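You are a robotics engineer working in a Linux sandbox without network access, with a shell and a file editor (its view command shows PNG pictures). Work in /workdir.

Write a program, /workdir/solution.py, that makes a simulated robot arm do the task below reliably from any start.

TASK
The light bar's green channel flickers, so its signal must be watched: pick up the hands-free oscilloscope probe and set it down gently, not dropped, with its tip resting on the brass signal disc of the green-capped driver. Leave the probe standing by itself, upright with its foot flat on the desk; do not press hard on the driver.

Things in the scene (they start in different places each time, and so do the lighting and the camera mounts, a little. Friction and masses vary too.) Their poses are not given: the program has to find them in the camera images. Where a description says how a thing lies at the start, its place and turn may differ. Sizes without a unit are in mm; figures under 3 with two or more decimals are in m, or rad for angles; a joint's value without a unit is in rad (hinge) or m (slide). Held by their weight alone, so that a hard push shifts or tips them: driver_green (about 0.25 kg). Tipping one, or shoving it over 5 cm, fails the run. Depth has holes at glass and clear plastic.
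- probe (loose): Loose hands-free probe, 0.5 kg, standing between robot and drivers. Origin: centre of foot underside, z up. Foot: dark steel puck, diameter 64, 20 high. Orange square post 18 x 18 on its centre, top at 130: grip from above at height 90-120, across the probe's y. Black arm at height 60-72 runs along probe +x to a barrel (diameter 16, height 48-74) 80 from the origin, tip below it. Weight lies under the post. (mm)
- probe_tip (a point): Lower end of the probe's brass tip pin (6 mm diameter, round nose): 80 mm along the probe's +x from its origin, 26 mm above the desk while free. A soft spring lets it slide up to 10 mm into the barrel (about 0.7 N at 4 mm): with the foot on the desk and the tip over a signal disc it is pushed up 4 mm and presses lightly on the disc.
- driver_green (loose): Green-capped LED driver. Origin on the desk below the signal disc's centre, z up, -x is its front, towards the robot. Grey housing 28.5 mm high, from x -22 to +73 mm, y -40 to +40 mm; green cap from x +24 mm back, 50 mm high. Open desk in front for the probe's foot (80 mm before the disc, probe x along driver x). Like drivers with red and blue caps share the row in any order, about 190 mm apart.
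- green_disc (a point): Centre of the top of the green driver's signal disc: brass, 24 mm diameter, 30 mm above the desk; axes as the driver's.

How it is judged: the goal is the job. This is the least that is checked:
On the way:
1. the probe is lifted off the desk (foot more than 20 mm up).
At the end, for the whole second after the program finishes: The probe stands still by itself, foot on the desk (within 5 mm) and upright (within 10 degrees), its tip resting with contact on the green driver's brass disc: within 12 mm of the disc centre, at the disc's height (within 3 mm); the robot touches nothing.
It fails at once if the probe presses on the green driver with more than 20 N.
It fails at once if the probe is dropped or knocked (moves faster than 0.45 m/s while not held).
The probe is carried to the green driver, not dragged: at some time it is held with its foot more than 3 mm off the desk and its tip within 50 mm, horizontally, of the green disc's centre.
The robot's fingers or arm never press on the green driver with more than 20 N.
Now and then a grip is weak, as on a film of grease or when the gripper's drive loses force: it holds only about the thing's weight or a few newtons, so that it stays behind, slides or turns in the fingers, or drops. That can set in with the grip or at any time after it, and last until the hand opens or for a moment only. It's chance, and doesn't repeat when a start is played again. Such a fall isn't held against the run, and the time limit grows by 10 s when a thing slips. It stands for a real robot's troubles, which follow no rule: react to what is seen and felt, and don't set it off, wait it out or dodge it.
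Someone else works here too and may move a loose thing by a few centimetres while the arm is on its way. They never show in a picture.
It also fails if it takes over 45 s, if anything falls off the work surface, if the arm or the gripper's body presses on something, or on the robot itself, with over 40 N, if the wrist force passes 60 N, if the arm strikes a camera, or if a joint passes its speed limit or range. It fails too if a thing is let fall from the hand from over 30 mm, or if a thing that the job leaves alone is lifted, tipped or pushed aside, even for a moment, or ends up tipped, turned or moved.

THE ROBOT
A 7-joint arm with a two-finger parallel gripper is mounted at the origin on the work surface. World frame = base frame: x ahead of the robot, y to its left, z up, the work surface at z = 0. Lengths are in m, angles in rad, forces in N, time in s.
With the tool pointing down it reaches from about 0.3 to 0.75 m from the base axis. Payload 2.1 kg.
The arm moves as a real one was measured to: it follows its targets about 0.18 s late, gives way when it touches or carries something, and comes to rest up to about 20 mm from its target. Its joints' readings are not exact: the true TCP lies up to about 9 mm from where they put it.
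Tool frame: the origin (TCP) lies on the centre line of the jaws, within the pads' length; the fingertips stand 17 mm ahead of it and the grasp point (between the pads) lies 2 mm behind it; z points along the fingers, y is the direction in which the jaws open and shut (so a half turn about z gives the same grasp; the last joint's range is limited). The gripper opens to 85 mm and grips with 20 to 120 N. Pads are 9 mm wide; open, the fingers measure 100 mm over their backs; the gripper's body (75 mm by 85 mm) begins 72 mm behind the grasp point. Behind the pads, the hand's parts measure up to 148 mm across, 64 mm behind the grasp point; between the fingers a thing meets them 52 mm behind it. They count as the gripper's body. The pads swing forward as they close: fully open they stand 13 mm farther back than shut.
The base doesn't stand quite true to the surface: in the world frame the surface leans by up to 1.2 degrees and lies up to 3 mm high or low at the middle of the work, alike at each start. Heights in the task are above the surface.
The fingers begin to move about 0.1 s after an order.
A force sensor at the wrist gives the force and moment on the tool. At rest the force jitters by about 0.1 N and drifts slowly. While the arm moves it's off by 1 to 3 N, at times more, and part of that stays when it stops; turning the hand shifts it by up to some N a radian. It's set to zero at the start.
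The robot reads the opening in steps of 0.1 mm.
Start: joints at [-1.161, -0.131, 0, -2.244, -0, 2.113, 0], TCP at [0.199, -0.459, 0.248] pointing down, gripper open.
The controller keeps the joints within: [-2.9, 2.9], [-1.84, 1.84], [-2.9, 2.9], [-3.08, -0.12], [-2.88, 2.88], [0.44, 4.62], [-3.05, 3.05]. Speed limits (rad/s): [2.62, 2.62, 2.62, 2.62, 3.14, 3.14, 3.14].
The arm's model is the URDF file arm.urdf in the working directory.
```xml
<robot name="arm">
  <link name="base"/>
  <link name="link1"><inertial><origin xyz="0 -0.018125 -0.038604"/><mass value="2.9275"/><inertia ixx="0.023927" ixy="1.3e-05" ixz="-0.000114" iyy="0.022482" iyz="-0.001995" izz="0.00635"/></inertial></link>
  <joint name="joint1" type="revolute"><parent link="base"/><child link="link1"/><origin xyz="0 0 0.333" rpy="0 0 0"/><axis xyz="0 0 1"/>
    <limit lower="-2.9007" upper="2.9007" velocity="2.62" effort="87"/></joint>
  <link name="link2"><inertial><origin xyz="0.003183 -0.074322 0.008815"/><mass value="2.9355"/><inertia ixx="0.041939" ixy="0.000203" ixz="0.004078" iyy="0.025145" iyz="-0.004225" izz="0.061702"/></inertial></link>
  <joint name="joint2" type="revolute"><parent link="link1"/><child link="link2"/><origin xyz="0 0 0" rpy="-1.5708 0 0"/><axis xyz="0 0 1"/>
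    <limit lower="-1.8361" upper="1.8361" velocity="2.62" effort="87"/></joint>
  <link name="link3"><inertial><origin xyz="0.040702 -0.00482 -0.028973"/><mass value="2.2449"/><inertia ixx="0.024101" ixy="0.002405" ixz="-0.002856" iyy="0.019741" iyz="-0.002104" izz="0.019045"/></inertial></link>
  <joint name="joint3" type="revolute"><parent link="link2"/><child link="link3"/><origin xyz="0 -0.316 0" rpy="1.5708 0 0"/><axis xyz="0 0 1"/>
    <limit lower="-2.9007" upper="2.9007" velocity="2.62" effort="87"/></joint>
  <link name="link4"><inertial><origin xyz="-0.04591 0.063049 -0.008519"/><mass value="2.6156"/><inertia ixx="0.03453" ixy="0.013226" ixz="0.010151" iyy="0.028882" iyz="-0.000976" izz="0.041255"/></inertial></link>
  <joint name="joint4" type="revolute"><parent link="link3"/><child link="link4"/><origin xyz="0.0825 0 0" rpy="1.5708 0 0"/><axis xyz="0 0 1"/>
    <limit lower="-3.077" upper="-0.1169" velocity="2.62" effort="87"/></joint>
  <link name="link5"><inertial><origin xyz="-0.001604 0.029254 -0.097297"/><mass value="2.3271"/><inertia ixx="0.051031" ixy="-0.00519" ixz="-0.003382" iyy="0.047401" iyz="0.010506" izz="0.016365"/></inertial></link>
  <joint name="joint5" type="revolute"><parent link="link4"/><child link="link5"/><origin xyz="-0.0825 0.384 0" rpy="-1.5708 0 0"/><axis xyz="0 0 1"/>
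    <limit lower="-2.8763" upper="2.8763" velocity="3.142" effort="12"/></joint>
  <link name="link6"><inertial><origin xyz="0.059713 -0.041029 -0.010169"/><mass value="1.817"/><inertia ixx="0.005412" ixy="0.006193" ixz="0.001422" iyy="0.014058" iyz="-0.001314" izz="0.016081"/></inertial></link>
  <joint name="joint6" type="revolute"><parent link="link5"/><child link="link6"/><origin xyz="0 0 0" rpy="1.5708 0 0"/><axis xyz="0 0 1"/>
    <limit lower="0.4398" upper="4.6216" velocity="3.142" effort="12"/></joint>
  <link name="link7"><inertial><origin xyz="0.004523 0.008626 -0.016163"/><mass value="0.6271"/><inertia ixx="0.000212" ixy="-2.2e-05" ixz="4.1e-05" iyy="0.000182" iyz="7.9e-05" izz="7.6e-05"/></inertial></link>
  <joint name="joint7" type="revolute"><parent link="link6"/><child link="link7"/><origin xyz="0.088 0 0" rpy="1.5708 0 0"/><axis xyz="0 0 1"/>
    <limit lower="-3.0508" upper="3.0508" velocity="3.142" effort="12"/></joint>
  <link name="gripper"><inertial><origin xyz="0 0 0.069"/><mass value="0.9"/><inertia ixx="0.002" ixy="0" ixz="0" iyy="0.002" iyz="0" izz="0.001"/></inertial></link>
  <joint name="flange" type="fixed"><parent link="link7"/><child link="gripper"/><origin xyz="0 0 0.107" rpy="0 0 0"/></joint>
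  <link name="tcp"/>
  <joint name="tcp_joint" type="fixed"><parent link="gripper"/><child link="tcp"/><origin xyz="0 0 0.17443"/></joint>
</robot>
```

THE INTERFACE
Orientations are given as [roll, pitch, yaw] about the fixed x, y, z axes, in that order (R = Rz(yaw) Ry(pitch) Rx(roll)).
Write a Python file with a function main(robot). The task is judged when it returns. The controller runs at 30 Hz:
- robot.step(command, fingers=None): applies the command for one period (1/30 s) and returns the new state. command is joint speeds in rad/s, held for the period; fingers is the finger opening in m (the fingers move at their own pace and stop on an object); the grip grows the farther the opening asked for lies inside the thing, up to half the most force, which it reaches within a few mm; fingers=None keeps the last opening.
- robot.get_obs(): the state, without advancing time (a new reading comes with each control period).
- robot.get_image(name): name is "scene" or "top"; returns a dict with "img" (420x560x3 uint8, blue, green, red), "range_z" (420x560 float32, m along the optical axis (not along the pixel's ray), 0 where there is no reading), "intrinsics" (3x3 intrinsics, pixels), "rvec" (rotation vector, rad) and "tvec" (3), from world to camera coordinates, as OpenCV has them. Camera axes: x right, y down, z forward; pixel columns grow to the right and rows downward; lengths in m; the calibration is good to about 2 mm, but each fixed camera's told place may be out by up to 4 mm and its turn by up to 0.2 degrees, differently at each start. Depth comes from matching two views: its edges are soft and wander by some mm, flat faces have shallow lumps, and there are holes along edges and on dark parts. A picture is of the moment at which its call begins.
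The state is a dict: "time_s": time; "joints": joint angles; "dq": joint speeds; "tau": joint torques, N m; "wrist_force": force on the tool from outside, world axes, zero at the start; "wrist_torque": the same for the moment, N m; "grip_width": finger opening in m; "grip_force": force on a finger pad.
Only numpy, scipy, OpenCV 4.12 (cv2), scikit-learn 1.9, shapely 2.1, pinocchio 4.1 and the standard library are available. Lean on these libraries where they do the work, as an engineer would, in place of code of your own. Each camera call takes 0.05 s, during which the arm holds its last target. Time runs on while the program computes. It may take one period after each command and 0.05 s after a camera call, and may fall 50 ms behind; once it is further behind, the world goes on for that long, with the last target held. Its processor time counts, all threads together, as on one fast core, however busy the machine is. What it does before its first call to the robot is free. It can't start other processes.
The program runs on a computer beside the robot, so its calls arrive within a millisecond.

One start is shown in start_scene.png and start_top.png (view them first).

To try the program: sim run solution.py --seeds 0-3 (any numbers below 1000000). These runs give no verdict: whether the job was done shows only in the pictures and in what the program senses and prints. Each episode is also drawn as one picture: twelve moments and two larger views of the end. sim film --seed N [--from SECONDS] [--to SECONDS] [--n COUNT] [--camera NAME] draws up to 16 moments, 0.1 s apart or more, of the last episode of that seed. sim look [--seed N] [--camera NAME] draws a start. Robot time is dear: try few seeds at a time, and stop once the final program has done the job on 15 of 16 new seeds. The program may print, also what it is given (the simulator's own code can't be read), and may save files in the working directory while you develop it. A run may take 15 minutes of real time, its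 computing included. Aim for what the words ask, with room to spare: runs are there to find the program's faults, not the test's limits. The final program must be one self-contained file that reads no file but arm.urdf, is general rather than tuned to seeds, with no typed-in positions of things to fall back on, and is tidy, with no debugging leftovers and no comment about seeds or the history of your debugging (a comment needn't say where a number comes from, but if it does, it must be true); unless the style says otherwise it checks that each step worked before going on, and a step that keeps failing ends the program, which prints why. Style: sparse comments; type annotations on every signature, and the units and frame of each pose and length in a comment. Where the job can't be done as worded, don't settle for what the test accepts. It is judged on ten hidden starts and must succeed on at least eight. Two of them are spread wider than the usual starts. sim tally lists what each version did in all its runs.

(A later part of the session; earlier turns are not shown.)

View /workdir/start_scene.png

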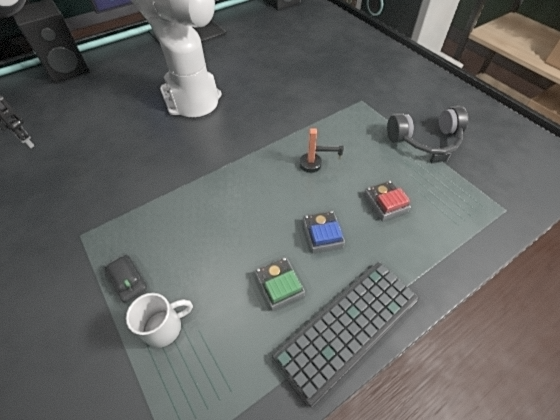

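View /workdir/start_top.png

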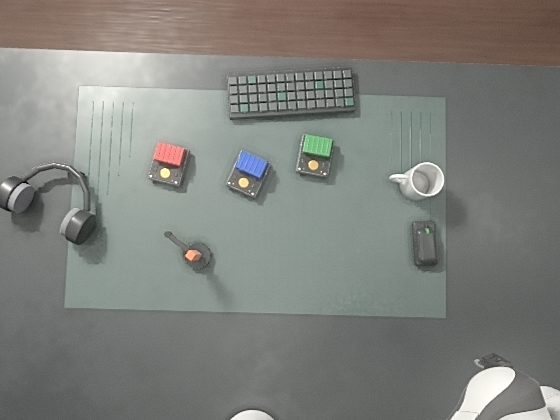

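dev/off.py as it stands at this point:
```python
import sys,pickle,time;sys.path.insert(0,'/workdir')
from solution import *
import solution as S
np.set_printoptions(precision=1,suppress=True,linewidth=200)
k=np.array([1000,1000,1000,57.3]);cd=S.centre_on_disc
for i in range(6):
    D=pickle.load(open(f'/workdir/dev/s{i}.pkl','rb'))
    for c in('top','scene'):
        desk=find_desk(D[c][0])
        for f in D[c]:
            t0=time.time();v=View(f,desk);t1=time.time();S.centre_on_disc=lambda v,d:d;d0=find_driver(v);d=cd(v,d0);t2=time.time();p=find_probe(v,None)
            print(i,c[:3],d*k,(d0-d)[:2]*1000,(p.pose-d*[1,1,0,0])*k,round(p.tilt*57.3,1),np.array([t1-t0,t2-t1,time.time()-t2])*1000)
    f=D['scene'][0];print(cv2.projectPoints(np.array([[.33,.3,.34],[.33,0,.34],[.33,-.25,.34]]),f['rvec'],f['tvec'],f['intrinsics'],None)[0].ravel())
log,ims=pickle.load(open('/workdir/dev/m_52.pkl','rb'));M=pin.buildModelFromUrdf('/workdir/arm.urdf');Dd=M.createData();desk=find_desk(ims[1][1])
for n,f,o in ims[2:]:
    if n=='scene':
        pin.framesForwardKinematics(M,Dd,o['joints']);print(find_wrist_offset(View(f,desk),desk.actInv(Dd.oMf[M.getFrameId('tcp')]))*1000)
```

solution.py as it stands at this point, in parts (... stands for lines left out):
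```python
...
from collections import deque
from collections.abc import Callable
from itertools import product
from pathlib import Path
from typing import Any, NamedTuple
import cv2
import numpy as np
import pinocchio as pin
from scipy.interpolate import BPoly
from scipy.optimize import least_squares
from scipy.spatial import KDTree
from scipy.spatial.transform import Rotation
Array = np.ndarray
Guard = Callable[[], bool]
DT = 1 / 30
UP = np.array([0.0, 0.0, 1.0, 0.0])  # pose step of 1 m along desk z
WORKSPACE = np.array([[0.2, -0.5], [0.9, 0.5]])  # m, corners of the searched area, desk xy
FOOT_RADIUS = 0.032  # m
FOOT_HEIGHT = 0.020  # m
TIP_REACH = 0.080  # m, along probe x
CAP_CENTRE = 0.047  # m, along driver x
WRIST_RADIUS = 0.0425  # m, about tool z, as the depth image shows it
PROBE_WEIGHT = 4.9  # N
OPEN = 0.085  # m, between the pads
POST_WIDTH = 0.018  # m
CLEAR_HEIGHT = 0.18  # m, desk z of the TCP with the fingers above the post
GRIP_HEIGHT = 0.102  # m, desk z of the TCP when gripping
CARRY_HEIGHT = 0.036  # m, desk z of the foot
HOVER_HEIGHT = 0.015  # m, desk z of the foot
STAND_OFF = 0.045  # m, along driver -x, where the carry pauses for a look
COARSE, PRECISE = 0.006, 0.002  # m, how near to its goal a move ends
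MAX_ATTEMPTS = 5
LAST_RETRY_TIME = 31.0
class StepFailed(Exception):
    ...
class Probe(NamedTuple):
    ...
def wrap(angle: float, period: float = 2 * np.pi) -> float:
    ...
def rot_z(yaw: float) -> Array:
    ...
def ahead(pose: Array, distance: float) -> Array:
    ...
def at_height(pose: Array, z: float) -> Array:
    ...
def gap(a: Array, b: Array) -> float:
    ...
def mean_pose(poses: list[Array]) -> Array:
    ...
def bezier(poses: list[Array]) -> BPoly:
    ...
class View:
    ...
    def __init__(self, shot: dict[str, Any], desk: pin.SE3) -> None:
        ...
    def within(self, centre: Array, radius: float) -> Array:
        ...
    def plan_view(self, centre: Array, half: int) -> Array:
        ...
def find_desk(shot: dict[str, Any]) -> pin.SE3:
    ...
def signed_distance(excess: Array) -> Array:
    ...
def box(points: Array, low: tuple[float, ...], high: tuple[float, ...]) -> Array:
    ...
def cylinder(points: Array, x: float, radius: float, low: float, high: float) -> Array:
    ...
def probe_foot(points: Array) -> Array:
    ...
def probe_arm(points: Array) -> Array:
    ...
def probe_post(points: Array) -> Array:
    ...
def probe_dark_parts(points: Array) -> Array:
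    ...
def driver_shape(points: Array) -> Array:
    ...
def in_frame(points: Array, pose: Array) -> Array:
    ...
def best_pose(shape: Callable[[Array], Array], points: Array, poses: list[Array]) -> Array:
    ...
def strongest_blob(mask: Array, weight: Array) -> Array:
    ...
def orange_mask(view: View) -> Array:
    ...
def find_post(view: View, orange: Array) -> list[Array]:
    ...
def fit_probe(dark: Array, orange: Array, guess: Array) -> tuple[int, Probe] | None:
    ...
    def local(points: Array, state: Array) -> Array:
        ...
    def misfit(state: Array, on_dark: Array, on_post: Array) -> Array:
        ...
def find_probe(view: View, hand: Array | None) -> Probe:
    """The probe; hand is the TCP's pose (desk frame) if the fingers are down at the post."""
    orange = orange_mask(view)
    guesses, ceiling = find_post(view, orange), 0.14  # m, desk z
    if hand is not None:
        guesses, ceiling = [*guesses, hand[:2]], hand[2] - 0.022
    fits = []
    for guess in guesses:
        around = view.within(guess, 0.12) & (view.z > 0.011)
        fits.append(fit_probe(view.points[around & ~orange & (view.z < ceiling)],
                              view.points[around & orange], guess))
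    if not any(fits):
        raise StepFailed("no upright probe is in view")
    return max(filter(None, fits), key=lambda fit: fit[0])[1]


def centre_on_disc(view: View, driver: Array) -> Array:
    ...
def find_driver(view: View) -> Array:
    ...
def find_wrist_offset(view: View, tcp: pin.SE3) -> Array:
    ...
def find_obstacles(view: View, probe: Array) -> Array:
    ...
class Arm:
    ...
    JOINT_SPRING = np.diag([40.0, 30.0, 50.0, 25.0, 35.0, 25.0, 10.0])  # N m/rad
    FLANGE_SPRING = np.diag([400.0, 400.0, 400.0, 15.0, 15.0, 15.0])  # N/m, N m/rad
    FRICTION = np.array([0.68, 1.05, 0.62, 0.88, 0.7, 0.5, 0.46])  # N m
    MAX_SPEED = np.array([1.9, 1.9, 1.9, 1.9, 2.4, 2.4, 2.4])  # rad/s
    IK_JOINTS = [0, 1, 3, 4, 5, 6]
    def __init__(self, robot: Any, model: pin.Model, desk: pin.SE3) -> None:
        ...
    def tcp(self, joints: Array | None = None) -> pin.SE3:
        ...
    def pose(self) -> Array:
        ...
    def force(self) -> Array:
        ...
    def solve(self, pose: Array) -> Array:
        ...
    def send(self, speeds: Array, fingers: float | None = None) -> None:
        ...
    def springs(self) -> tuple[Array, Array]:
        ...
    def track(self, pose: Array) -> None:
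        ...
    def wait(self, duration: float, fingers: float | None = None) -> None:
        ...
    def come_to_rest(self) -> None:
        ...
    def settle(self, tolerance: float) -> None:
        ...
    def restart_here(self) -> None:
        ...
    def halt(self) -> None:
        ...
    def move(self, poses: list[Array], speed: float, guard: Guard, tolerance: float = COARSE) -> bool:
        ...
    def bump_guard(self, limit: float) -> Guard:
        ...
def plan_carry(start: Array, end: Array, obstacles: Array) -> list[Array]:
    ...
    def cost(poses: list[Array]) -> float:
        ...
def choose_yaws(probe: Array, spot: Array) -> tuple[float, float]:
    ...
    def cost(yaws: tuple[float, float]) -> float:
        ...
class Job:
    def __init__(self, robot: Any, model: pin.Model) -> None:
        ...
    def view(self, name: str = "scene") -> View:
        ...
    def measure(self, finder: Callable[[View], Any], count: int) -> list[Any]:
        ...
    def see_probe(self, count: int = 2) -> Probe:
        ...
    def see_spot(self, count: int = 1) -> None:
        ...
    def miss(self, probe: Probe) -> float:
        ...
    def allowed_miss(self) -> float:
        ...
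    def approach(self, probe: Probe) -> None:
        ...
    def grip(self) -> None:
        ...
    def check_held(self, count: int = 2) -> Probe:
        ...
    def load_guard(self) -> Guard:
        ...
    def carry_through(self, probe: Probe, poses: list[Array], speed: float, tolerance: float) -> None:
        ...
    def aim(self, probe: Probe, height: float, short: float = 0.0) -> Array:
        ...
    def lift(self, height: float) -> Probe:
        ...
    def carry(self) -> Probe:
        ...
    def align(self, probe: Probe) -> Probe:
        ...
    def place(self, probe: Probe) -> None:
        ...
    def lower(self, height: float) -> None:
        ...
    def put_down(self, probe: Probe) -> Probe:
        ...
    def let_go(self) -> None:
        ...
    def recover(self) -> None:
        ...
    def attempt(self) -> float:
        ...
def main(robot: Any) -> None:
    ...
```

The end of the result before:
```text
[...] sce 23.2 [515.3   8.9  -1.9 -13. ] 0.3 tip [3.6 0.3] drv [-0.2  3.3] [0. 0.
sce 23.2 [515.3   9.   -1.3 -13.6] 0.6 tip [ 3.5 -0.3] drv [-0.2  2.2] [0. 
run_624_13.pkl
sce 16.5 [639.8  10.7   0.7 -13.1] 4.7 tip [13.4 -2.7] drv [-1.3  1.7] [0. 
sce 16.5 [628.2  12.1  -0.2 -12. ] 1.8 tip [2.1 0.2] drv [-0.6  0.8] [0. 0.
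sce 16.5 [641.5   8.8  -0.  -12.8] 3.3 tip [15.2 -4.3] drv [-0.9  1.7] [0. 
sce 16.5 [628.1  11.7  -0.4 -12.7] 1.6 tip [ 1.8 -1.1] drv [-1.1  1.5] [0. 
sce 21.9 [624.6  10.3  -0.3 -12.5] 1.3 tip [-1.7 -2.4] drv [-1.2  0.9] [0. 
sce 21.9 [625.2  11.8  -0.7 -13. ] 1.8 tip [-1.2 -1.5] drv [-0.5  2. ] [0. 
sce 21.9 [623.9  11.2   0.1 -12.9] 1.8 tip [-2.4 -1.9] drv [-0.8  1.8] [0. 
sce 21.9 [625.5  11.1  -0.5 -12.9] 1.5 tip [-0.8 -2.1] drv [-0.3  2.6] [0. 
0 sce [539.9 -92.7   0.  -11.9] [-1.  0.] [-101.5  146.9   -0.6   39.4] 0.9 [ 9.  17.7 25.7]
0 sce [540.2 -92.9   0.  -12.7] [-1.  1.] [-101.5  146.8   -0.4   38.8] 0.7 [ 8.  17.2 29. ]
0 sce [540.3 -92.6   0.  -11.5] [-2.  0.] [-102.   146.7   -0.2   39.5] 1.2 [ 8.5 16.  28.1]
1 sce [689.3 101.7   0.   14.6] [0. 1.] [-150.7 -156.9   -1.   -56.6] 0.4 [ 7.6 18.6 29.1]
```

```bash
cd /workdir/dev; cat > d3.py <<'E'
import sys,pickle,glob;sys.path.insert(0,'/workdir')
from solution import *
np.set_printoptions(precision=1,suppress=True,linewidth=200);k=np.array([1000,1000,1000,57.3])
log,ims=pickle.load(open('run_624_13.pkl','rb'));desk=find_desk(ims[0][1]);T=[]
for n,f,o in ims:
    if o and abs(o['time_s']-16.5)<.1:
        v=View(f,desk);O=orange_mask(v);G=find_post(v,O);print('guess',G[0]*1000)
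        for g in G+[np.array([x,.012]) for x in(.615,.622,.628,.634,.640)]:
            a=v.within(g,.12)&(v.z>.011);r=fit_probe(v.points[a&~O&(v.z<.083)],v.points[a&O],g);print(g*1000,r[0],r[1].pose*k)
        A=np.full((600,700,3),255,np.uint8);a=v.within(np.array([.65,.01]),.1)
        p=in_frame(v.points[a],np.array([.628,.012,0,-.21]))*1000
        for q,oo in zip(p,O[a]):
            if abs(q[1])<34:cv2.circle(A,(int(250+q[0]*4),int(570-q[2]*4)),1,(0,100,255) if oo else (0,0,0),-1)
        for x0,z0,x1,z1 in((-32,0,32,20),(-9,0,9,130),(9,60,80,72),(72,48,88,74)):cv2.rectangle(A,(250+4*x0,570-4*z0),(250+4*x1,570-4*z1),(0,200,0))
        T.append(A)
cv2.imwrite('z.png',np.hstack(T[:2]))
E
python3 d3.py
```

View /workdir/dev/z.png

```text
guess [639.1   6.4]
[639.1   6.4] 386 [639.8  10.7   0.7 -13.1]
[615.  12.] 522 [628.3  11.6  -0.1 -12. ]
[622.  12.] 523 [628.3  11.6  -0.1 -11.9]
[628.  12.] 523 [628.3  11.6  -0.1 -11.9]
[634.  12.] 522 [628.4  11.6  -0.1 -11.9]
[640.  12.] 367 [639.5  10.6   0.7 -13.4]
guess [637.6   7.8]
[637.6   7.8] 537 [628.2  12.1  -0.2 -12. ]
[615.  12.] 540 [628.   12.2  -0.2 -11.9]
[622.  12.] 535 [628.   12.2  -0.2 -12. ]
[628.  12.] 534 [628.   12.2  -0.2 -12. ]
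[634.  12.] 538 [628.2  12.1  -0.2 -12. ]
[640.  12.] 397 [637.6  12.1   0.8 -13.3]
guess [638.3   7.5]
[638.3   7.5] 350 [638.6  10.3   0.3 -13. ]
[615.  12.] 509 [627.7  11.9   0.1 -12.1]
[622.  12.] 510 [627.8  11.9   0.1 -12.2]
[628.  12.] 507 [627.9  11.9   0.1 -12.1]
[634.  12.] 507 [627.9  11.9   0.1 -12.1]
[640.  12.] 355 [639.4  10.1   0.3 -13.5]
guess [637.8   7. ]
[637.8   7. ] 541 [628.1  11.7  -0.4 -12.7]
[615.  12.] 537 [627.9  11.8  -0.3 -12.7]
[622.  12.] 537 [628.   11.8  -0.3 -12.7]
[628.  12.] 538 [628.   11.8  -0.3 -12.7]
[634.  12.] 537 [628.1  11.8  -0.4 -12.7]
[640.  12.] 366 [638.   11.5   0.6 -13.1]
```

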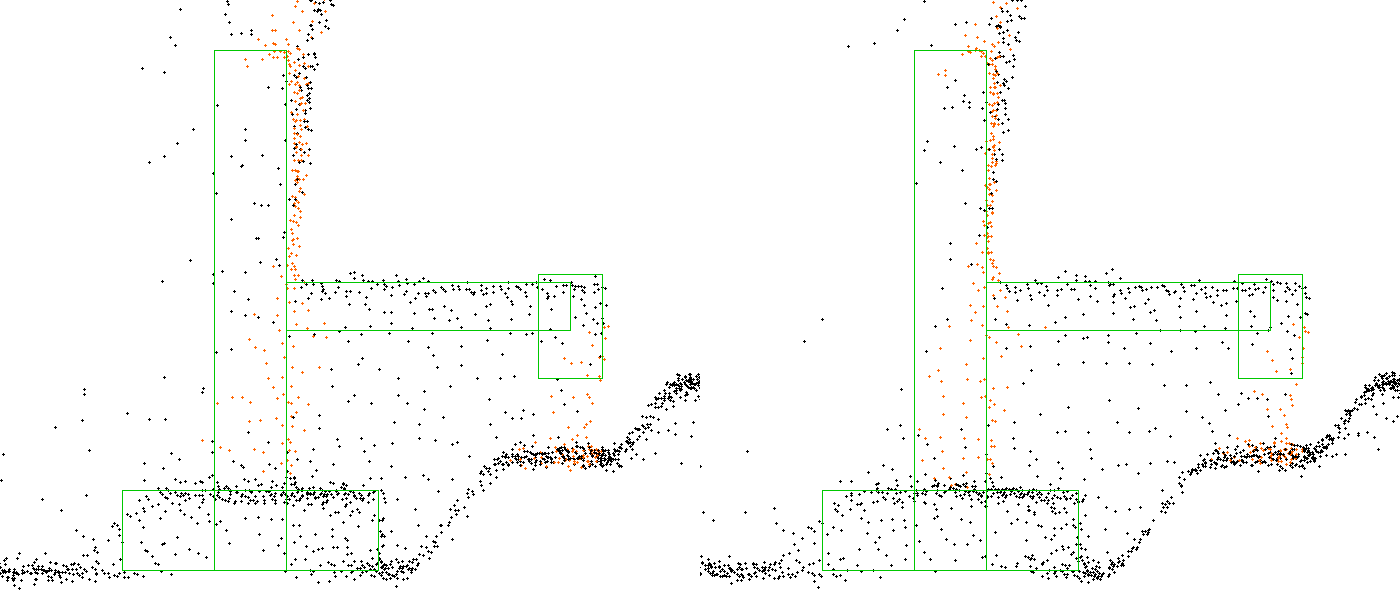

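```bash
cd /workdir; python3 - <<'E'
s=open('solution.py').read()
s=s.replace("""    for guess in guesses:
        around""","""    for guess in guesses:
        # Start behind the post: from in front, its near face can be taken for its far face.
        away = guess - view.to_camera.inverse().translation[:2]
        guess = guess + 0.01 * away / max(np.linalg.norm(away), 0.2)
        around""")
open('solution.py','w').write(s)
E
cd dev; python3 ov2.py | cut -c1-75 | grep -E "15.3 |16.5 |20.5 |21.9 |16.9 |run"; python3 off.py | grep sce | cut -c1-95 | awk 'NR%3==0'; cd ..; mkdir -p dev/old; mv dev/run_* dev/old; sim run dev/dbg.py --seeds 6-11 | cut -c1-175 | sed 's/ err \[[^]]*\]//'
```

```text
run_468_-203.pkl
sce 14.8 [ 469.9 -202.7   15.3   -7.8] 0.7 tip [-0.2 -0.4] drv [-0.9  0.8] 
sce 16.9 [ 470.9 -203.3   -1.3   -7.6] 0.4 tip [ 0.8 -0.7] drv [-0.7  0.1] 
sce 16.9 [ 471.2 -203.4   -0.8   -6.6] 0.5 tip [1.3 0.5] drv [-0.5  0.8] [0
sce 16.9 [ 471.1 -203.6   -1.3   -7.5] 0.4 tip [ 1.  -0.9] drv [-0.6  0.6] 
sce 16.9 [ 470.7 -203.4   -1.    -7.4] 0.6 tip [ 0.6 -0.6] drv [-0.5  0.6] 
run_511_8.pkl
sce 15.3 [513.5   6.9  -0.7 -12.3] 1.0 tip [ 2.  -0.5] drv [-0.3  1.2] [0. 
sce 15.3 [513.1   5.9  -0.6 -11.9] 1.1 tip [ 1.8 -1. ] drv [-0.   2.2] [0. 
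sce 15.3 [514.3   6.3  -0.7 -11.9] 1.1 tip [ 2.9 -0.6] drv [-0.7  1.3] [0. 
sce 15.3 [513.3   6.5  -0.9 -11.8] 1.0 tip [ 2.1 -0.2] drv [0.2 2.7] [0. 0.
sce 20.5 [515.3   9.9  -0.5 -12.1] 1.5 tip [4.  2.7] drv [-0.7  1.3] [0. 0.
sce 20.5 [513.9   8.2  -1.  -11.9] 1.2 tip [2.5 1.2] drv [-0.6  1.6] [0. 0.
sce 20.5 [515.1   8.8  -1.  -12.3] 0.5 tip [3.7 1.4] drv [0.3 2.1] [0. 0.]
sce 20.5 [514.1   9.   -0.7 -12. ] 1.3 tip [2.8 1.9] drv [-0.1  1.2] [0. 0.
run_624_13.pkl
sce 16.5 [628.4  11.6  -0.1 -11.9] 1.9 tip [ 2.3 -0.2] drv [-1.3  1.7] [0. 
sce 16.5 [628.2  12.1  -0.2 -12. ] 1.8 tip [2.1 0.2] drv [-0.6  0.8] [0. 0.
sce 16.5 [627.9  11.9   0.1 -12.1] 2.0 tip [ 1.7 -0.2] drv [-0.9  1.7] [0. 
sce 16.5 [628.   11.8  -0.3 -12.7] 1.6 tip [ 1.7 -1.1] drv [-1.1  1.5] [0. 
sce 21.9 [624.5  10.3  -0.3 -12.5] 1.3 tip [-1.7 -2.3] drv [-1.2  0.9] [0. 
sce 21.9 [625.   11.8  -0.7 -13. ] 1.9 tip [-1.4 -1.4] drv [-0.5  2. ] [0. 
sce 21.9 [623.9  11.2   0.1 -12.9] 1.8 tip [-2.4 -1.9] drv [-0.8  1.8] [0. 
sce 21.9 [625.4  11.1  -0.5 -12.9] 1.5 tip [-1.  -2.1] drv [-0.3  2.6] [0. 
0 sce [540.3 -92.6   0.  -11.5] [-2.  0.] [-102.   146.7   -0.2   39.5] 1.2 [11.1 18.8 38. ]
1 sce [689.3 102.1   0.   14. ] [1. 1.] [-150.7 -157.3   -1.5  -56. ] 0.6 [ 9.8 21.8 35.3]
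2 sce [703.8  -5.4   0.  -11.7] [-1.  2.] [-266.3   74.    -1.5   83.2] 0.9 [10.3 26.4 28.5]
3 sce [699.8 163.1   0.    2.9] [-1.  0.] [-212.3    8.5   -1.4  -26.7] 1.4 [ 9.8 27.4 29.6]
4 sce [590.2  -9.7   0.  -11.9] [-1.  2.] [-200.7  250.8   -2.5   86.3] 0.5 [11.  21.9 28.4]
5 sce [ 549.8 -213.4    0.    -6.8] [-1.  0.] [-42.1 355.5  -1.8  -3.2] 0.6 [ 7.4 15.  22.4]
seed 6: ran (23.56 s, 0.23 s of it while the program computed)
  peaks (forces smoothed over 0.04 s; joint_speed as a share of its limit): {'wrist_N': 5.37, 'joint_speed': 0.52}
  printed:
    0.0   disc [ 546.9 -267.3    0.    -3.7]
    0.0 probe [408.5 207.5  -1.3 -45.3] tilt 0.4 hand-probe [ 329.  -614.9  251.8  -21.2] miss 426.0 F [-0.  -0.1  0. ] w 85.4 g 0
    3.4 probe [409.7 206.5  -1.7 -46.8] tilt 0.6 hand-probe [ -0.3   0.1 181.9   1.3] miss 423.6 F [-0.3  0.   0.1] w 85.4 g 0
      wrist [-0.2 -0.5]  wrist [-0.   0.4]4.7 probe [409.3 207.8  -1.6 -48.6] tilt 1.1 hand-probe [  0.   -1.7 100.    3.3] miss 423.7 F [-0.4 -0.  -
    7.4 grip [ 0.   0.4 -0.7] [ 278.1 -220.2  -11.2]
    8.5 probe [407.4 206.4  38.6 -47.4] tilt 1.2 hand-probe [  0.9   2.4 104.1  -1.4] miss 423.6 F [-0.3  0.  -4.4] w 16.6 g 58
    8.5   disc [ 547.6 -267.1    0.    -4.4]
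    12.9 probe [ 428.3 -251.5   36.9   -1.8] tilt 0.7 hand-probe [ -4.8  -6.4 104.6  -2.7] miss 41.4 F [-0.6 -0.1 -4.6] w 16.6 g 58
    12.9   disc [ 547.4 -266.7    0.    -5.1]
    15.1 probe [ 466.8 -262.    15.4   -4.5] tilt 1.2 hand-probe [ -3.3  -8.4 104.8  -0.7] miss 1.7 F [-0.6 -0.1 -4.7] w 16.6 g 58
    15.1   disc [ 547.9 -266.2    0.    -4.8]
    17.2 lower [-1.5  0.6  0.3] [144.1 420.8 -10.5]
    17.2 probe [ 468.2 -263.1   -0.3   -4.5] tilt 1.1 hand-probe [ -3.8  -7.7 104.4  -0.7] miss 3.1 F [-1.5  0.6  0.3] w 16.6 g 59
    17.2   disc [ 546.7 -266.4    0.    -3.7]
    19.4 probe [ 468.2 -262.9   -0.5   -4. ] tilt 1.6 hand-probe [ -1.5  -7.6 185.1  -1.2] miss 2.4 F [-0.7 -0.1  0.6] w 85.0 g 0
    19.4   disc [ 546.4 -266.2    0.    -4.1]
    The probe stands with its tip 2.6 mm from the disc's centre.
    TOP miss [ 2.  -3.6 -1.2 -0.2] vs first top disc [ 1.8 -4.8] T 19.4
seed 7: ran (34.69 s, 0.34 s of it while the program computed)
  peaks (forces smoothed over 0.04 s; joint_speed as a share of its limit): {'wrist_N': 5.75, 'joint_speed': 0.51}
  printed:
    0.0   disc [ 658.7 -101.9    0.    -7.1]
    0.0 probe [446.2  88.3  -1.   85.7] tilt 0.7 hand-probe [-563.6  202.7  250.8 -152.3] miss 339.9 F [ 0.1 -0.  -0.1] w 85.4 g 0
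    3.5 probe [445.5  88.   -1.2  85.8] tilt 1.2 hand-probe [  3.    1.  176.5  -0.2] miss 340.1 F [-0.6 -0.4  0.1] w 85.4 g 0
      wrist [-0.8  1.9]  wrist [-0.7  2.1]5.2 probe [445.4  88.1  -1.   85.6] tilt 1.3 hand-probe [  2.5  -1.5 106.    0.1] miss 340.1 F [-0.7 -0.2  
    7.6 grip [-0.3 -0.1  0.2] [ -73.9 -172.2    5.2]
    9.2 probe [441.6  89.3  -1.1  85.4] tilt 1.2 hand-probe [ -0.1  -5.6 143.9   0.2] miss 343.2 F [-0.8 -0.1  1.1] w 17.2 g 11
    Attempt 1 failed: the probe slid in the fingers.
    9.2 probe [441.3  88.   -1.   86. ] tilt 1.9 hand-probe [  1.1  -5.8 143.7  -0.3] miss 342.9 F [-0.8 -0.1  1.1] w 17.2 g 11
    11.2 recover [-0.6 -0.2  0.2] [-44.9  78.4   8.6]
    11.2   disc [ 659.5 -101.8    0.    -8.2]
    11.2 probe [442.3  88.1  -1.   84.8] tilt 1.4 hand-probe [  0.9  -4.1 177.8   0.9] miss 341.6 F [-0.6 -0.2  0.2] w 85.0 g 0
    12.5 probe [442.7  88.4  -1.8  84.1] tilt 1.5 hand-probe [  1.9   0.9 181.5   0.8] miss 341.0 F [-0.7 -0.2 -0. ] w 85.0 g 0
      wrist [-0.7  1.5]  wrist [-1.   1.7]13.7 probe [442.6  88.8  -1.1  84.6] tilt 1.0 hand-probe [ 1.5  2.5 98.8  0.3] miss 341.9 F [-0.7 -0.4 -0.6
    16.1 grip [-0.4 -0.1 -0. ] [ -89.1 -154.3   21.6]
    17.2 probe [436.8  89.6  39.1  85.6] tilt 2.1 hand-probe [ -0.9  -6.1 104.7  -1.1] miss 347.0 F [-0.6 -0.2 -4. ] w 16.8 g 53
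    17.2   disc [ 658.7 -102.3    0.    -7.5]
    19.7 probe [533.8 -84.1  35.9  -7.1] tilt 1.2 hand-probe [  7.5  -4.8 105.9  -0.3] miss 46.2 F [-0.5  0.3 -4.6] w 16.8 g 53
    19.7   disc [ 659.6 -101.9    0.    -7.6]
    21.3 probe [578.4 -91.4  14.   -7.2] tilt 1.0 hand-probe [  8.2  -5.1 106.5  -0.4] miss 1.9 F [-0.3  0.  -4.4] w 16.8 g 53
    21.3   disc [ 659.5 -102.1    0.    -7.4]
    23.3 lower [-0.8  0.8  0.7] [147.4 241.1  -1.5]
    23.3 probe [583.6 -92.3  -1.   -7.8] tilt 0.4 hand-probe [  6.3  -4.8 110.1   0.2] miss 3.6 F [-0.8  0.8  0.7] w 16.8 g 52
    23.3   disc [657.5 -99.9   0.   -8. ]
    24.5 probe [584.5 -92.3  33.   -7.2] tilt 0.3 hand-probe [  6.   -5.1 110.6  -0.4] miss 6.8 F [-0.3 -0.1 -4.2] w 16.5 g 60
    24.5   disc [ 658.6 -101.4    0.    -7.7]
    25.6 probe [577.7 -91.3  14.8  -7.7] tilt 0.3 hand-probe [  7.1  -4.8 110.4   0.1] miss 1.7 F [-0.2  0.  -4.5] w 16.5 g 60
    25.6   disc [ 659.6 -102.     0.    -7.6]
    27.8 lower [-1.3  0.6  0.7] [130.4 449.3  -7.7]
    27.8 probe [580.  -91.3  -1.2  -8.1] tilt 0.4 hand-probe [  6.3  -5.1 110.5   0.5] miss 0.7 F [-1.3  0.6  0.7] w 16.5 g 61
    27.8   disc [ 657.3 -100.     0.    -7.7]
    30.0 probe [580.6 -91.4  -1.3  -8. ] tilt 0.7 hand-probe [  6.9  -5.3 185.9   0.3] miss 3.6 F [-0.3  0.1  0.5] w 85.0 g 0
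    30.0   disc [ 657.7 -100.1    0.    -7.7]
    The probe stands with its tip 3.2 mm from the disc's centre.
    TOP miss [ 0.4 -3.9 -1.8  1.6] vs first top disc [ 1.  -3.4] T 30.0
seed 8: ran (22.07 s, 0.23 s of it while the program computed)
  peaks (forces smoothed over 0.04 s; joint_speed as a share of its limit): {'wrist_N': 5.15, 'joint_speed': 0.59}; upsets: ['probe was moved 16 mm at 2.0 s']
  printed:
    0.0   disc [635.5  76.    0.    8.8]
    0.0 probe [552.8  37.4  -0.7 -51.5] tilt 0.7 hand-probe [ 170.9 -583.2  252.5  -15. ] miss 106.4 F [-0.  -0.1 -0.1] w 85.4 g 0
    3.1 probe [561.8  51.2  -1.4 -52.2] tilt 1.3 hand-probe [  7.5 -16.2 181.    0.5] miss 91.5 F [ 0.1 -0.2  0.1] w 85.4 g 0
    4.0 probe [561.8  50.6  -1.6 -51.4] tilt 1.1 hand-probe [  0.1   0.  180.5  -0.8] miss 91.1 F [ 0.3  0.  -0.1] w 85.4 g 0
      wrist [4.2 1.9]  wrist [4.5 2.4]5.2 probe [561.2  51.   -0.9 -52. ] tilt 0.8 hand-probe [ 1.7  4.7 98.3 -0.2] miss 91.5 F [ 0.2  0.  -0.4] w 85
    7.7 grip [ 0.1 -0.   0.3] [185.9 -66.6   3.9]
    8.8 probe [560.1  49.   37.1 -52.6] tilt 0.5 hand-probe [ -0.7   2.6 103.7   0.6] miss 94.4 F [ 0.4  0.2 -4.3] w 16.6 g 58
    8.8   disc [635.3  75.6   0.    9.3]
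    10.8 probe [510.6  59.5  37.1  10.3] tilt 1.6 hand-probe [  2.1  -2.  103.4  -1. ] miss 46.0 F [ 1.1  0.1 -4.6] w 16.6 g 58
    10.8   disc [635.   75.5   0.    7.2]
    12.8 probe [558.8  64.4  15.6   8.7] tilt 1.1 hand-probe [  0.6  -2.1 103.8  -1.4] miss 3.1 F [ 1.   0.2 -4.6] w 16.6 g 58
    12.8   disc [635.6  74.7   0.    9.1]
    15.1 lower [-0.1  0.2  0.5] [-96.8 427.  -27.9]
    15.1 probe [560.1  64.3  -1.1   8.6] tilt 0.8 hand-probe [  0.2  -1.7 103.6  -1.4] miss 3.9 F [-0.1  0.2  0.5] w 16.6 g 59
    15.1   disc [634.4  77.6   0.    8. ]
    17.3 probe [560.2  64.3  -1.3   8.5] tilt 0.5 hand-probe [  2.5  -2.3 186.6  -1.3] miss 5.2 F [0.8 0.3 0.7] w 85.0 g 0
    17.3   disc [634.2  78.1   0.    8. ]
    The probe stands with its tip 5.5 mm from the disc's centre.
    TOP miss [ 7.8 -6.5 -2.3 -7.9] vs first top disc [ 9.4 -6.4] T 17.3
seed 9: ran (22.64 s, 0.36 s of it while the program computed)
  peaks (forces smoothed over 0.04 s; joint_speed as a share of its limit): {'wrist_N': 4.93, 'joint_speed': 0.4}; upsets: ['probe was moved 22 mm at 1.9 s']
  printed:
    0.0   disc [ 674.3 -232.4    0.     9. ]
    0.0 probe [527.7  11.2  -1.5  37.7] tilt 0.4 hand-probe [-544.  -172.6  250.9 -104.2] miss 304.2 F [ 0.1 -0.  -0. ] w 85.4 g 0
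    3.1 probe [508.9   0.5  -1.6  37.3] tilt 0.5 hand-probe [ 20.8  -4.9 181.    0.3] miss 299.2 F [-0.4  0.3 -0.1] w 85.4 g 0
    4.0 probe [507.9   0.6  -1.5  36.8] tilt 0.7 hand-probe [ -1.1  -3.  181.9   0.4] miss 299.1 F [-0.3  0.3 -0.1] w 85.4 g 0
      wrist [0.1 2. ]  wrist [0.1 2.2]5.2 probe [507.9   0.4  -1.1  37.6] tilt 1.1 hand-probe [-0.1 -1.  98.9 -0.4] miss 299.9 F [-0.4  0.4 -0.4] w 8
    7.6 grip [ 0.1 -0.1 -0.5] [-289.3 -132.3    0.5]
    8.7 probe [505.    5.1  37.7  36.2] tilt 1.5 hand-probe [ -0.7  -5.6 103.8   1.5] miss 303.4 F [-0.5  0.5 -4.2] w 16.6 g 58
    8.7   disc [ 674.7 -233.2    0.     8.7]
    11.5 probe [ 552.3 -247.    35.1    7.1] tilt 1.1 hand-probe [ -1.1  -8.6 105.    2. ] miss 43.2 F [-0.3  0.2 -4.5] w 16.6 g 58
    11.5   disc [ 674.2 -232.2    0.     8.4]
    13.7 probe [ 594.9 -242.1   15.5    5.6] tilt 1.1 hand-probe [ -0.4  -8.6 105.1   2.8] miss 2.2 F [-0.2  0.3 -4.7] w 16.6 g 58
    13.7   disc [ 672.3 -232.8    0.     7.9]
    15.9 lower [-0.9  0.8  0.3] [ 48.8 328.7 -28.6]
    15.9 probe [ 596.  -242.    -0.5    5. ] tilt 0.9 hand-probe [ -0.9  -8.6 104.8   3.4] miss 4.1 F [-0.9  0.8  0.3] w 16.6 g 59
    15.9   disc [ 672.1 -232.9    0.     7.6]
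    18.1 probe [ 596.3 -242.5   -0.7    4.8] tilt 1.1 hand-probe [  0.2  -7.3 184.5   3.5] miss 4.9 F [-0.2  0.1  0.4] w 85.0 g 0
    18.1   disc [ 672.3 -232.5    0.     7.5]
    The probe stands with its tip 5.0 mm from the disc's centre.
    TOP miss [-0.1 -4.9 -1.5 -5. ] vs first top disc [ 2.  -7.1] T 18.1
seed 10: ran (22.01 s, 0.14 s of it while the program computed)
  peaks (forces smoothed over 0.04 s; joint_speed as a share of its limit): {'wrist_N': 5.64, 'joint_speed': 0.61}
  printed:
    0.0   disc [ 628.  -183.9    0.   -11.6]
    0.0 probe [525.4  96.9  -0.1 -72.2] tilt 0.1 hand-probe [ 429.8 -477.1  251.3    5.6] miss 219.0 F [ 0.1  0.  -0. ] w 85.4 g 0
    3.2 probe [525.1  98.   -0.4 -72.3] tilt 0.5 hand-probe [  3.1   0.2 180.1  -0.1] miss 220.1 F [-0.  -0.2  0. ] w 85.4 g 0
      wrist [1.9 3.6]  wrist [1.9 3.6]4.5 probe [524.5  98.1   0.3 -71.5] tilt 0.9 hand-probe [ 0.   2.5 97.5 -0.8] miss 220.4 F [ 0.  -0.1 -0.5] w 8
    6.8 grip [ 0.4  0.1 -0. ] [ 119.1 -292.    -7.1]
    7.9 probe [520.8  97.3  36.9 -71.8] tilt 1.4 hand-probe [  0.5   3.5 103.1   0.3] miss 221.0 F [ 0.  -0.1 -4.9] w 16.6 g 58
    7.9   disc [ 627.8 -183.9    0.   -11.1]
    10.6 probe [ 508.2 -154.4   35.3   -9.1] tilt 0.7 hand-probe [ -0.4  -4.8 103.4  -2. ] miss 44.0 F [ 0.1 -0.2 -5.2] w 16.6 g 58
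    10.6   disc [ 628.2 -183.5    0.   -11.1]
    12.5 probe [ 550.6 -171.6   15.2   -9.4] tilt 0.7 hand-probe [ -0.6  -5.4 104.3  -1.7] miss 1.8 F [ 0.1 -0.5 -4.8] w 16.6 g 58
    12.5   disc [ 628.8 -183.8    0.   -10.7]
    14.8 lower [-1.   0.3  0.2] [ 62.4 436.9 -13.2]
    14.8 probe [ 552.4 -172.3   -1.4   -9.5] tilt 0.6 hand-probe [ -1.8  -5.2 104.4  -1.6] miss 3.0 F [-1.   0.3  0.2] w 16.6 g 59
    14.8   disc [ 626.6 -183.4    0.   -11.1]
    17.5 probe [ 552.1 -172.    -1.4   -9.8] tilt 0.5 hand-probe [  0.   -5.6 177.   -1.3] miss 4.8 F [ 0.2 -0.5 -0.1] w 85.0 g 0
    17.5   disc [ 626.6 -183.5    0.   -10.4]
    The probe stands with its tip 4.8 mm from the disc's centre.
    TOP miss [ 3.3 -0.9 -0.4  0.9] vs first top disc [ 4.  -3.3] T 17.5
seed 11: ran (21.55 s, 0.25 s of it while the program computed)
  peaks (forces smoothed over 0.04 s; joint_speed as a share of its limit): {'wrist_N': 6.17, 'joint_speed': 0.54}
  printed:
    0.0   disc [ 574.4 -118.3    0.   -12.6]
    0.0 probe [419.8 -55.9  -0.1  45. ] tilt 0.7 hand-probe [-439.  -130.7  253.1 -111.6] miss 154.2 F [-0.  -0.  -0.1] w 85.4 g 0
    2.8 probe [420.3 -55.3  -0.1  43.8] tilt 0.3 hand-probe [  1.4   2.8 176.2   1.1] miss 152.6 F [0.3 0.  0.1] w 85.4 g 0
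      wrist [-3.9 -0.2]  wrist [-3.4  0.9]4.5 probe [419.8 -55.3  -0.1  45.4] tilt 1.4 hand-probe [ -1.    0.8 104.8  -0.3] miss 155.1 F [0.4 0.4 0.2
    7.0 grip [-0.9  0.6  2.6] [-63.7 330.3 -27.1]
    8.2 probe [414.9 -51.3  37.   45.7] tilt 3.2 hand-probe [  2.   -6.6 104.1  -0.1] miss 161.7 F [ 0.4  0.2 -5.2] w 16.6 g 59
    8.2   disc [ 575.  -118.5    0.   -13.4]
    10.2 probe [456.  -89.6  34.3 -13.5] tilt 1.5 hand-probe [  4.8  -2.  104.1   0.5] miss 42.5 F [ 0.1  0.2 -5.3] w 16.6 g 59
    10.2   disc [ 574.8 -118.3    0.   -13.7]
    12.1 probe [498.9 -97.5  14.9 -14.4] tilt 1.2 hand-probe [  4.2  -3.3 105.2   0.8] miss 1.8 F [ 0.3  0.1 -5.3] w 16.6 g 59
    12.1   disc [ 575.2 -118.4    0.   -13.1]
    14.3 lower [-0.9  0.4 -0.2] [ 65.2 310.1  -7. ]
    14.3 probe [501.3 -98.   -0.5 -14.4] tilt 1.4 hand-probe [  3.7  -3.2 104.9   0.8] miss 3.7 F [-0.9  0.4 -0.2] w 16.6 g 59
    14.3   disc [ 575.2 -115.9    0.   -12.4]
    17.1 probe [501.7 -98.4  -1.  -13.5] tilt 1.4 hand-probe [  4.2  -3.1 177.   -0.2] miss 4.4 F [ 0.3 -0.1 -0.1] w 85.0 g 0
    17.1   disc [ 575.2 -116.5    0.   -12.3]
    The probe stands with its tip 4.3 mm from the disc's centre.
    TOP miss [ 2.8 -5.8 -1.3 -3.1] vs first top disc [ 2.6 -7.2] T 17.1
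seed 6 drawn, picture: /workdir/pics/film_20_6.png
seed 7 drawn, picture: /workdir/pics/film_20_7.png
seed 8 drawn, picture: /workdir/pics/film_20_8.png
seed 9 drawn, picture: /workdir/pics/film_20_9.png
seed 10 drawn, picture: /workdir/pics/film_20_10.png
seed 11 drawn, picture: /workdir/pics/film_20_11.png
6 run
```

```bash
cd /workdir/dev; cat > ov3.py <<'E'
import sys,pickle,glob;sys.path.insert(0,'/workdir')
from solution import *
import solution as S
np.set_printoptions(precision=1,suppress=True,linewidth=200)
T=[]
for fn in sorted(glob.glob('run_*.pkl')):
    log,ims=pickle.load(open(fn,'rb'));desks={n:find_desk(f) for n,f,o in ims[:2]};row=[]
    d={n:find_driver(View(f,desks[n])) for n,f,o in ims[:2]}
    for n in('scene','top'):
        fs=[f for m,f,o in ims[-9:] if m==n];vs=[View(f,desks[n]) for f in fs];v=vs[0];v.image=np.mean([w.image for w in vs],0)
        tip=ahead(mean_pose([find_probe(View(f,desks[n]),None).pose for f in fs]),.08)
        im=cv2.resize(v.plan_view(np.r_[d[n][:2],.03 if n=='scene' else .074],25),None,fx=6,fy=6,interpolation=cv2.INTER_CUBIC);im=(255*(im.clip(0,255)/255)**.8).astype(np.uint8)
        cv2.circle(im,(153,153),72 if n=='scene' else 48,(255,0,0));cv2.circle(im,(153,153),2,(255,0,0));cv2.circle(im,tuple((153+(tip-d[n])[:2]*6000).astype(int)),4,(0,0,255));row.append(im)
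        print(fn,n,(tip-d[n])[:2]*1000)
    T.append(np.vstack(row))
while len(T)%6:T.append(T[0]*0)
cv2.imwrite('z.png',np.vstack([np.hstack(T[i:i+6]) for i in range(0,len(T),6)]))
E
python3 ov3.py
cat > tl.py <<'E'
import sys,pickle,glob;sys.path.insert(0,'/workdir')
from solution import *
import solution as S
np.set_printoptions(precision=1,suppress=True,linewidth=200)
M=pin.buildModelFromUrdf('/workdir/arm.urdf');Dd=M.createData()
L=S.least_squares;last=[]
def ls(*a,**k):r=L(*a,**k);last.append(r.x);return r
S.least_squares=ls
for fn in sorted(glob.glob('run_*.pkl')+glob.glob('old/run*')):
    log,ims=pickle.load(open(fn,'rb'));desk=find_desk(ims[0][1]);G={}
    for n,f,o in ims[2:]:
        if n!='scene' or o is None or o['grip_force']<20:continue
        pin.framesForwardKinematics(M,Dd,o['joints']);X=desk.actInv(Dd.oMf[M.getFrameId('tcp')])
        if X.translation[2]<.115:continue
        v=View(f,desk);p=find_probe(v,np.r_[X.translation,0]);s=last[-1];w=find_wrist_offset(v,X)
        ax=pin.rpy.rpyToMatrix(s[4],s[5],s[3])[:,2]+X.rotation[:,2];Rz=rot_z(s[3])
        G.setdefault(round(o['time_s']),[]).append([*p.pose[:2]*1000,s[3]*57.3,o['joints'][0]*57.3,*(ax@Rz)[:2]*57.3,*w[:2]*1000,*((X.translation+w[:3]-p.pose[:3])@Rz)[:2]*1000])
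    print(fn)
    for t in list(G)[:3]:print('  ',np.mean(G[t],0))
E
python3 tl.py
```

View /workdir/dev/z.png

```text
run_466_-260.pkl scene [ 0.6 -2.6]
run_466_-260.pkl top [ 1.8 -4.8]
run_496_-99.pkl scene [4.6 0.9]
run_496_-99.pkl top [ 2.6 -7.2]
run_547_-168.pkl scene [ 3.1 -2.5]
run_547_-168.pkl top [ 4.  -3.3]
run_554_66.pkl scene [4.5 0.6]
run_554_66.pkl top [ 9.4 -6.4]
run_578_-89.pkl scene [ 0.3 -0.9]
run_578_-89.pkl top [ 1.  -3.4]
run_592_-242.pkl scene [ 1.6 -2.7]
run_592_-242.pkl top [ 2.  -7.1]
old/run_468_-203.pkl
   [506.2 142.   -2.9  15.7  -0.    0.3  -1.5   1.8   0.7  -0.2]
   [ 424.9 -196.6   -8.1  -25.3   -0.     0.2    2.1    1.8    1.2   -1.8]
   [ 470.9 -199.4   -7.5  -23.6    0.2   -0.6    1.7    2.3    0.8   -3.1]
old/run_511_8.pkl
   [385.8 240.8  87.   32.    0.1  -0.9  -2.5  -0.8  -0.1  -5.6]
   [466.6  20.8 -12.2   2.4   1.7  -0.6  -1.    2.    9.6  -2.1]
   [512.3   6.2 -11.5   0.    1.2   0.2  -1.5   1.5   8.5  -2. ]
old/run_624_13.pkl
   [449.5  59.2  82.6   7.1   1.1  -1.3  -2.2   3.1   1.3  -5.5]
   [580.   32.8 -12.6   2.2   1.5  -1.4  -2.4   5.2   9.8  -3.4]
   [626.7  11.3 -11.5   0.    1.5  -0.8  -1.8   4.8  10.4  -4. ]
run_466_-260.pkl
   [407.6 206.1 -47.7  27.3   1.1  -0.1   0.2   1.3   0.    3.3]
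   [ 428.4 -251.5   -1.8  -31.5    0.5   -0.7    4.     2.8   -0.8   -3.9]
   [ 466.9 -261.9   -4.8  -30.5    1.2   -0.8    4.1    3.8    0.4   -4.9]
run_496_-99.pkl
   [415.1 -51.3  46.1  -7.4   0.8  -3.   -3.2   0.3   1.5  -6.9]
   [456.2 -89.4 -13.8 -11.4   1.4  -0.6  -2.9   1.    5.1  -1.9]
   [498.7 -97.5 -14.1 -11.4   1.   -1.1  -2.5   1.    5.2  -2.8]
run_547_-168.pkl
   [520.6  97.1 -72.2  10.4   0.6   1.3   1.4   3.6   0.1   3.3]
   [ 508.4 -154.3   -9.1  -18.     0.5   -0.5    3.2    4.8    0.6   -3.5]
   [ 550.3 -171.5   -9.5  -18.3    0.6   -0.7    2.8    5.     0.4   -3.8]
run_554_66.pkl
   [559.5  48.6 -52.4   5.2   0.5  -0.    4.9   2.2  -0.2   3.6]
   [511.   59.6  10.3   6.4   1.1  -1.2   4.2   2.5   1.3  -1.8]
   [558.9  64.6   8.6   6.3   0.4  -1.1   4.1   1.5  -0.1  -3.1]
run_578_-89.pkl
   [437.4  90.   85.3  11.2  -0.5  -1.8  -0.1   2.8  -0.1  -6.4]
   [533.8 -84.   -6.9  -9.5   1.2  -0.9   0.8   2.7   9.2  -3.7]
   [578.4 -91.2  -7.4  -9.5   1.   -0.5   0.5   3.4   9.5  -3.3]
run_592_-242.pkl
   [504.8   5.3  36.2  -0.3   0.5  -1.4  -0.4   2.2  -1.   -5.6]
   [ 552.4 -247.2    7.2  -25.3    0.7   -0.9    0.5    4.2   -0.5   -6.5]
   [ 594.8 -242.2    5.6  -23.2    1.1   -0.6    0.6    4.3    0.4   -6.6]
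```

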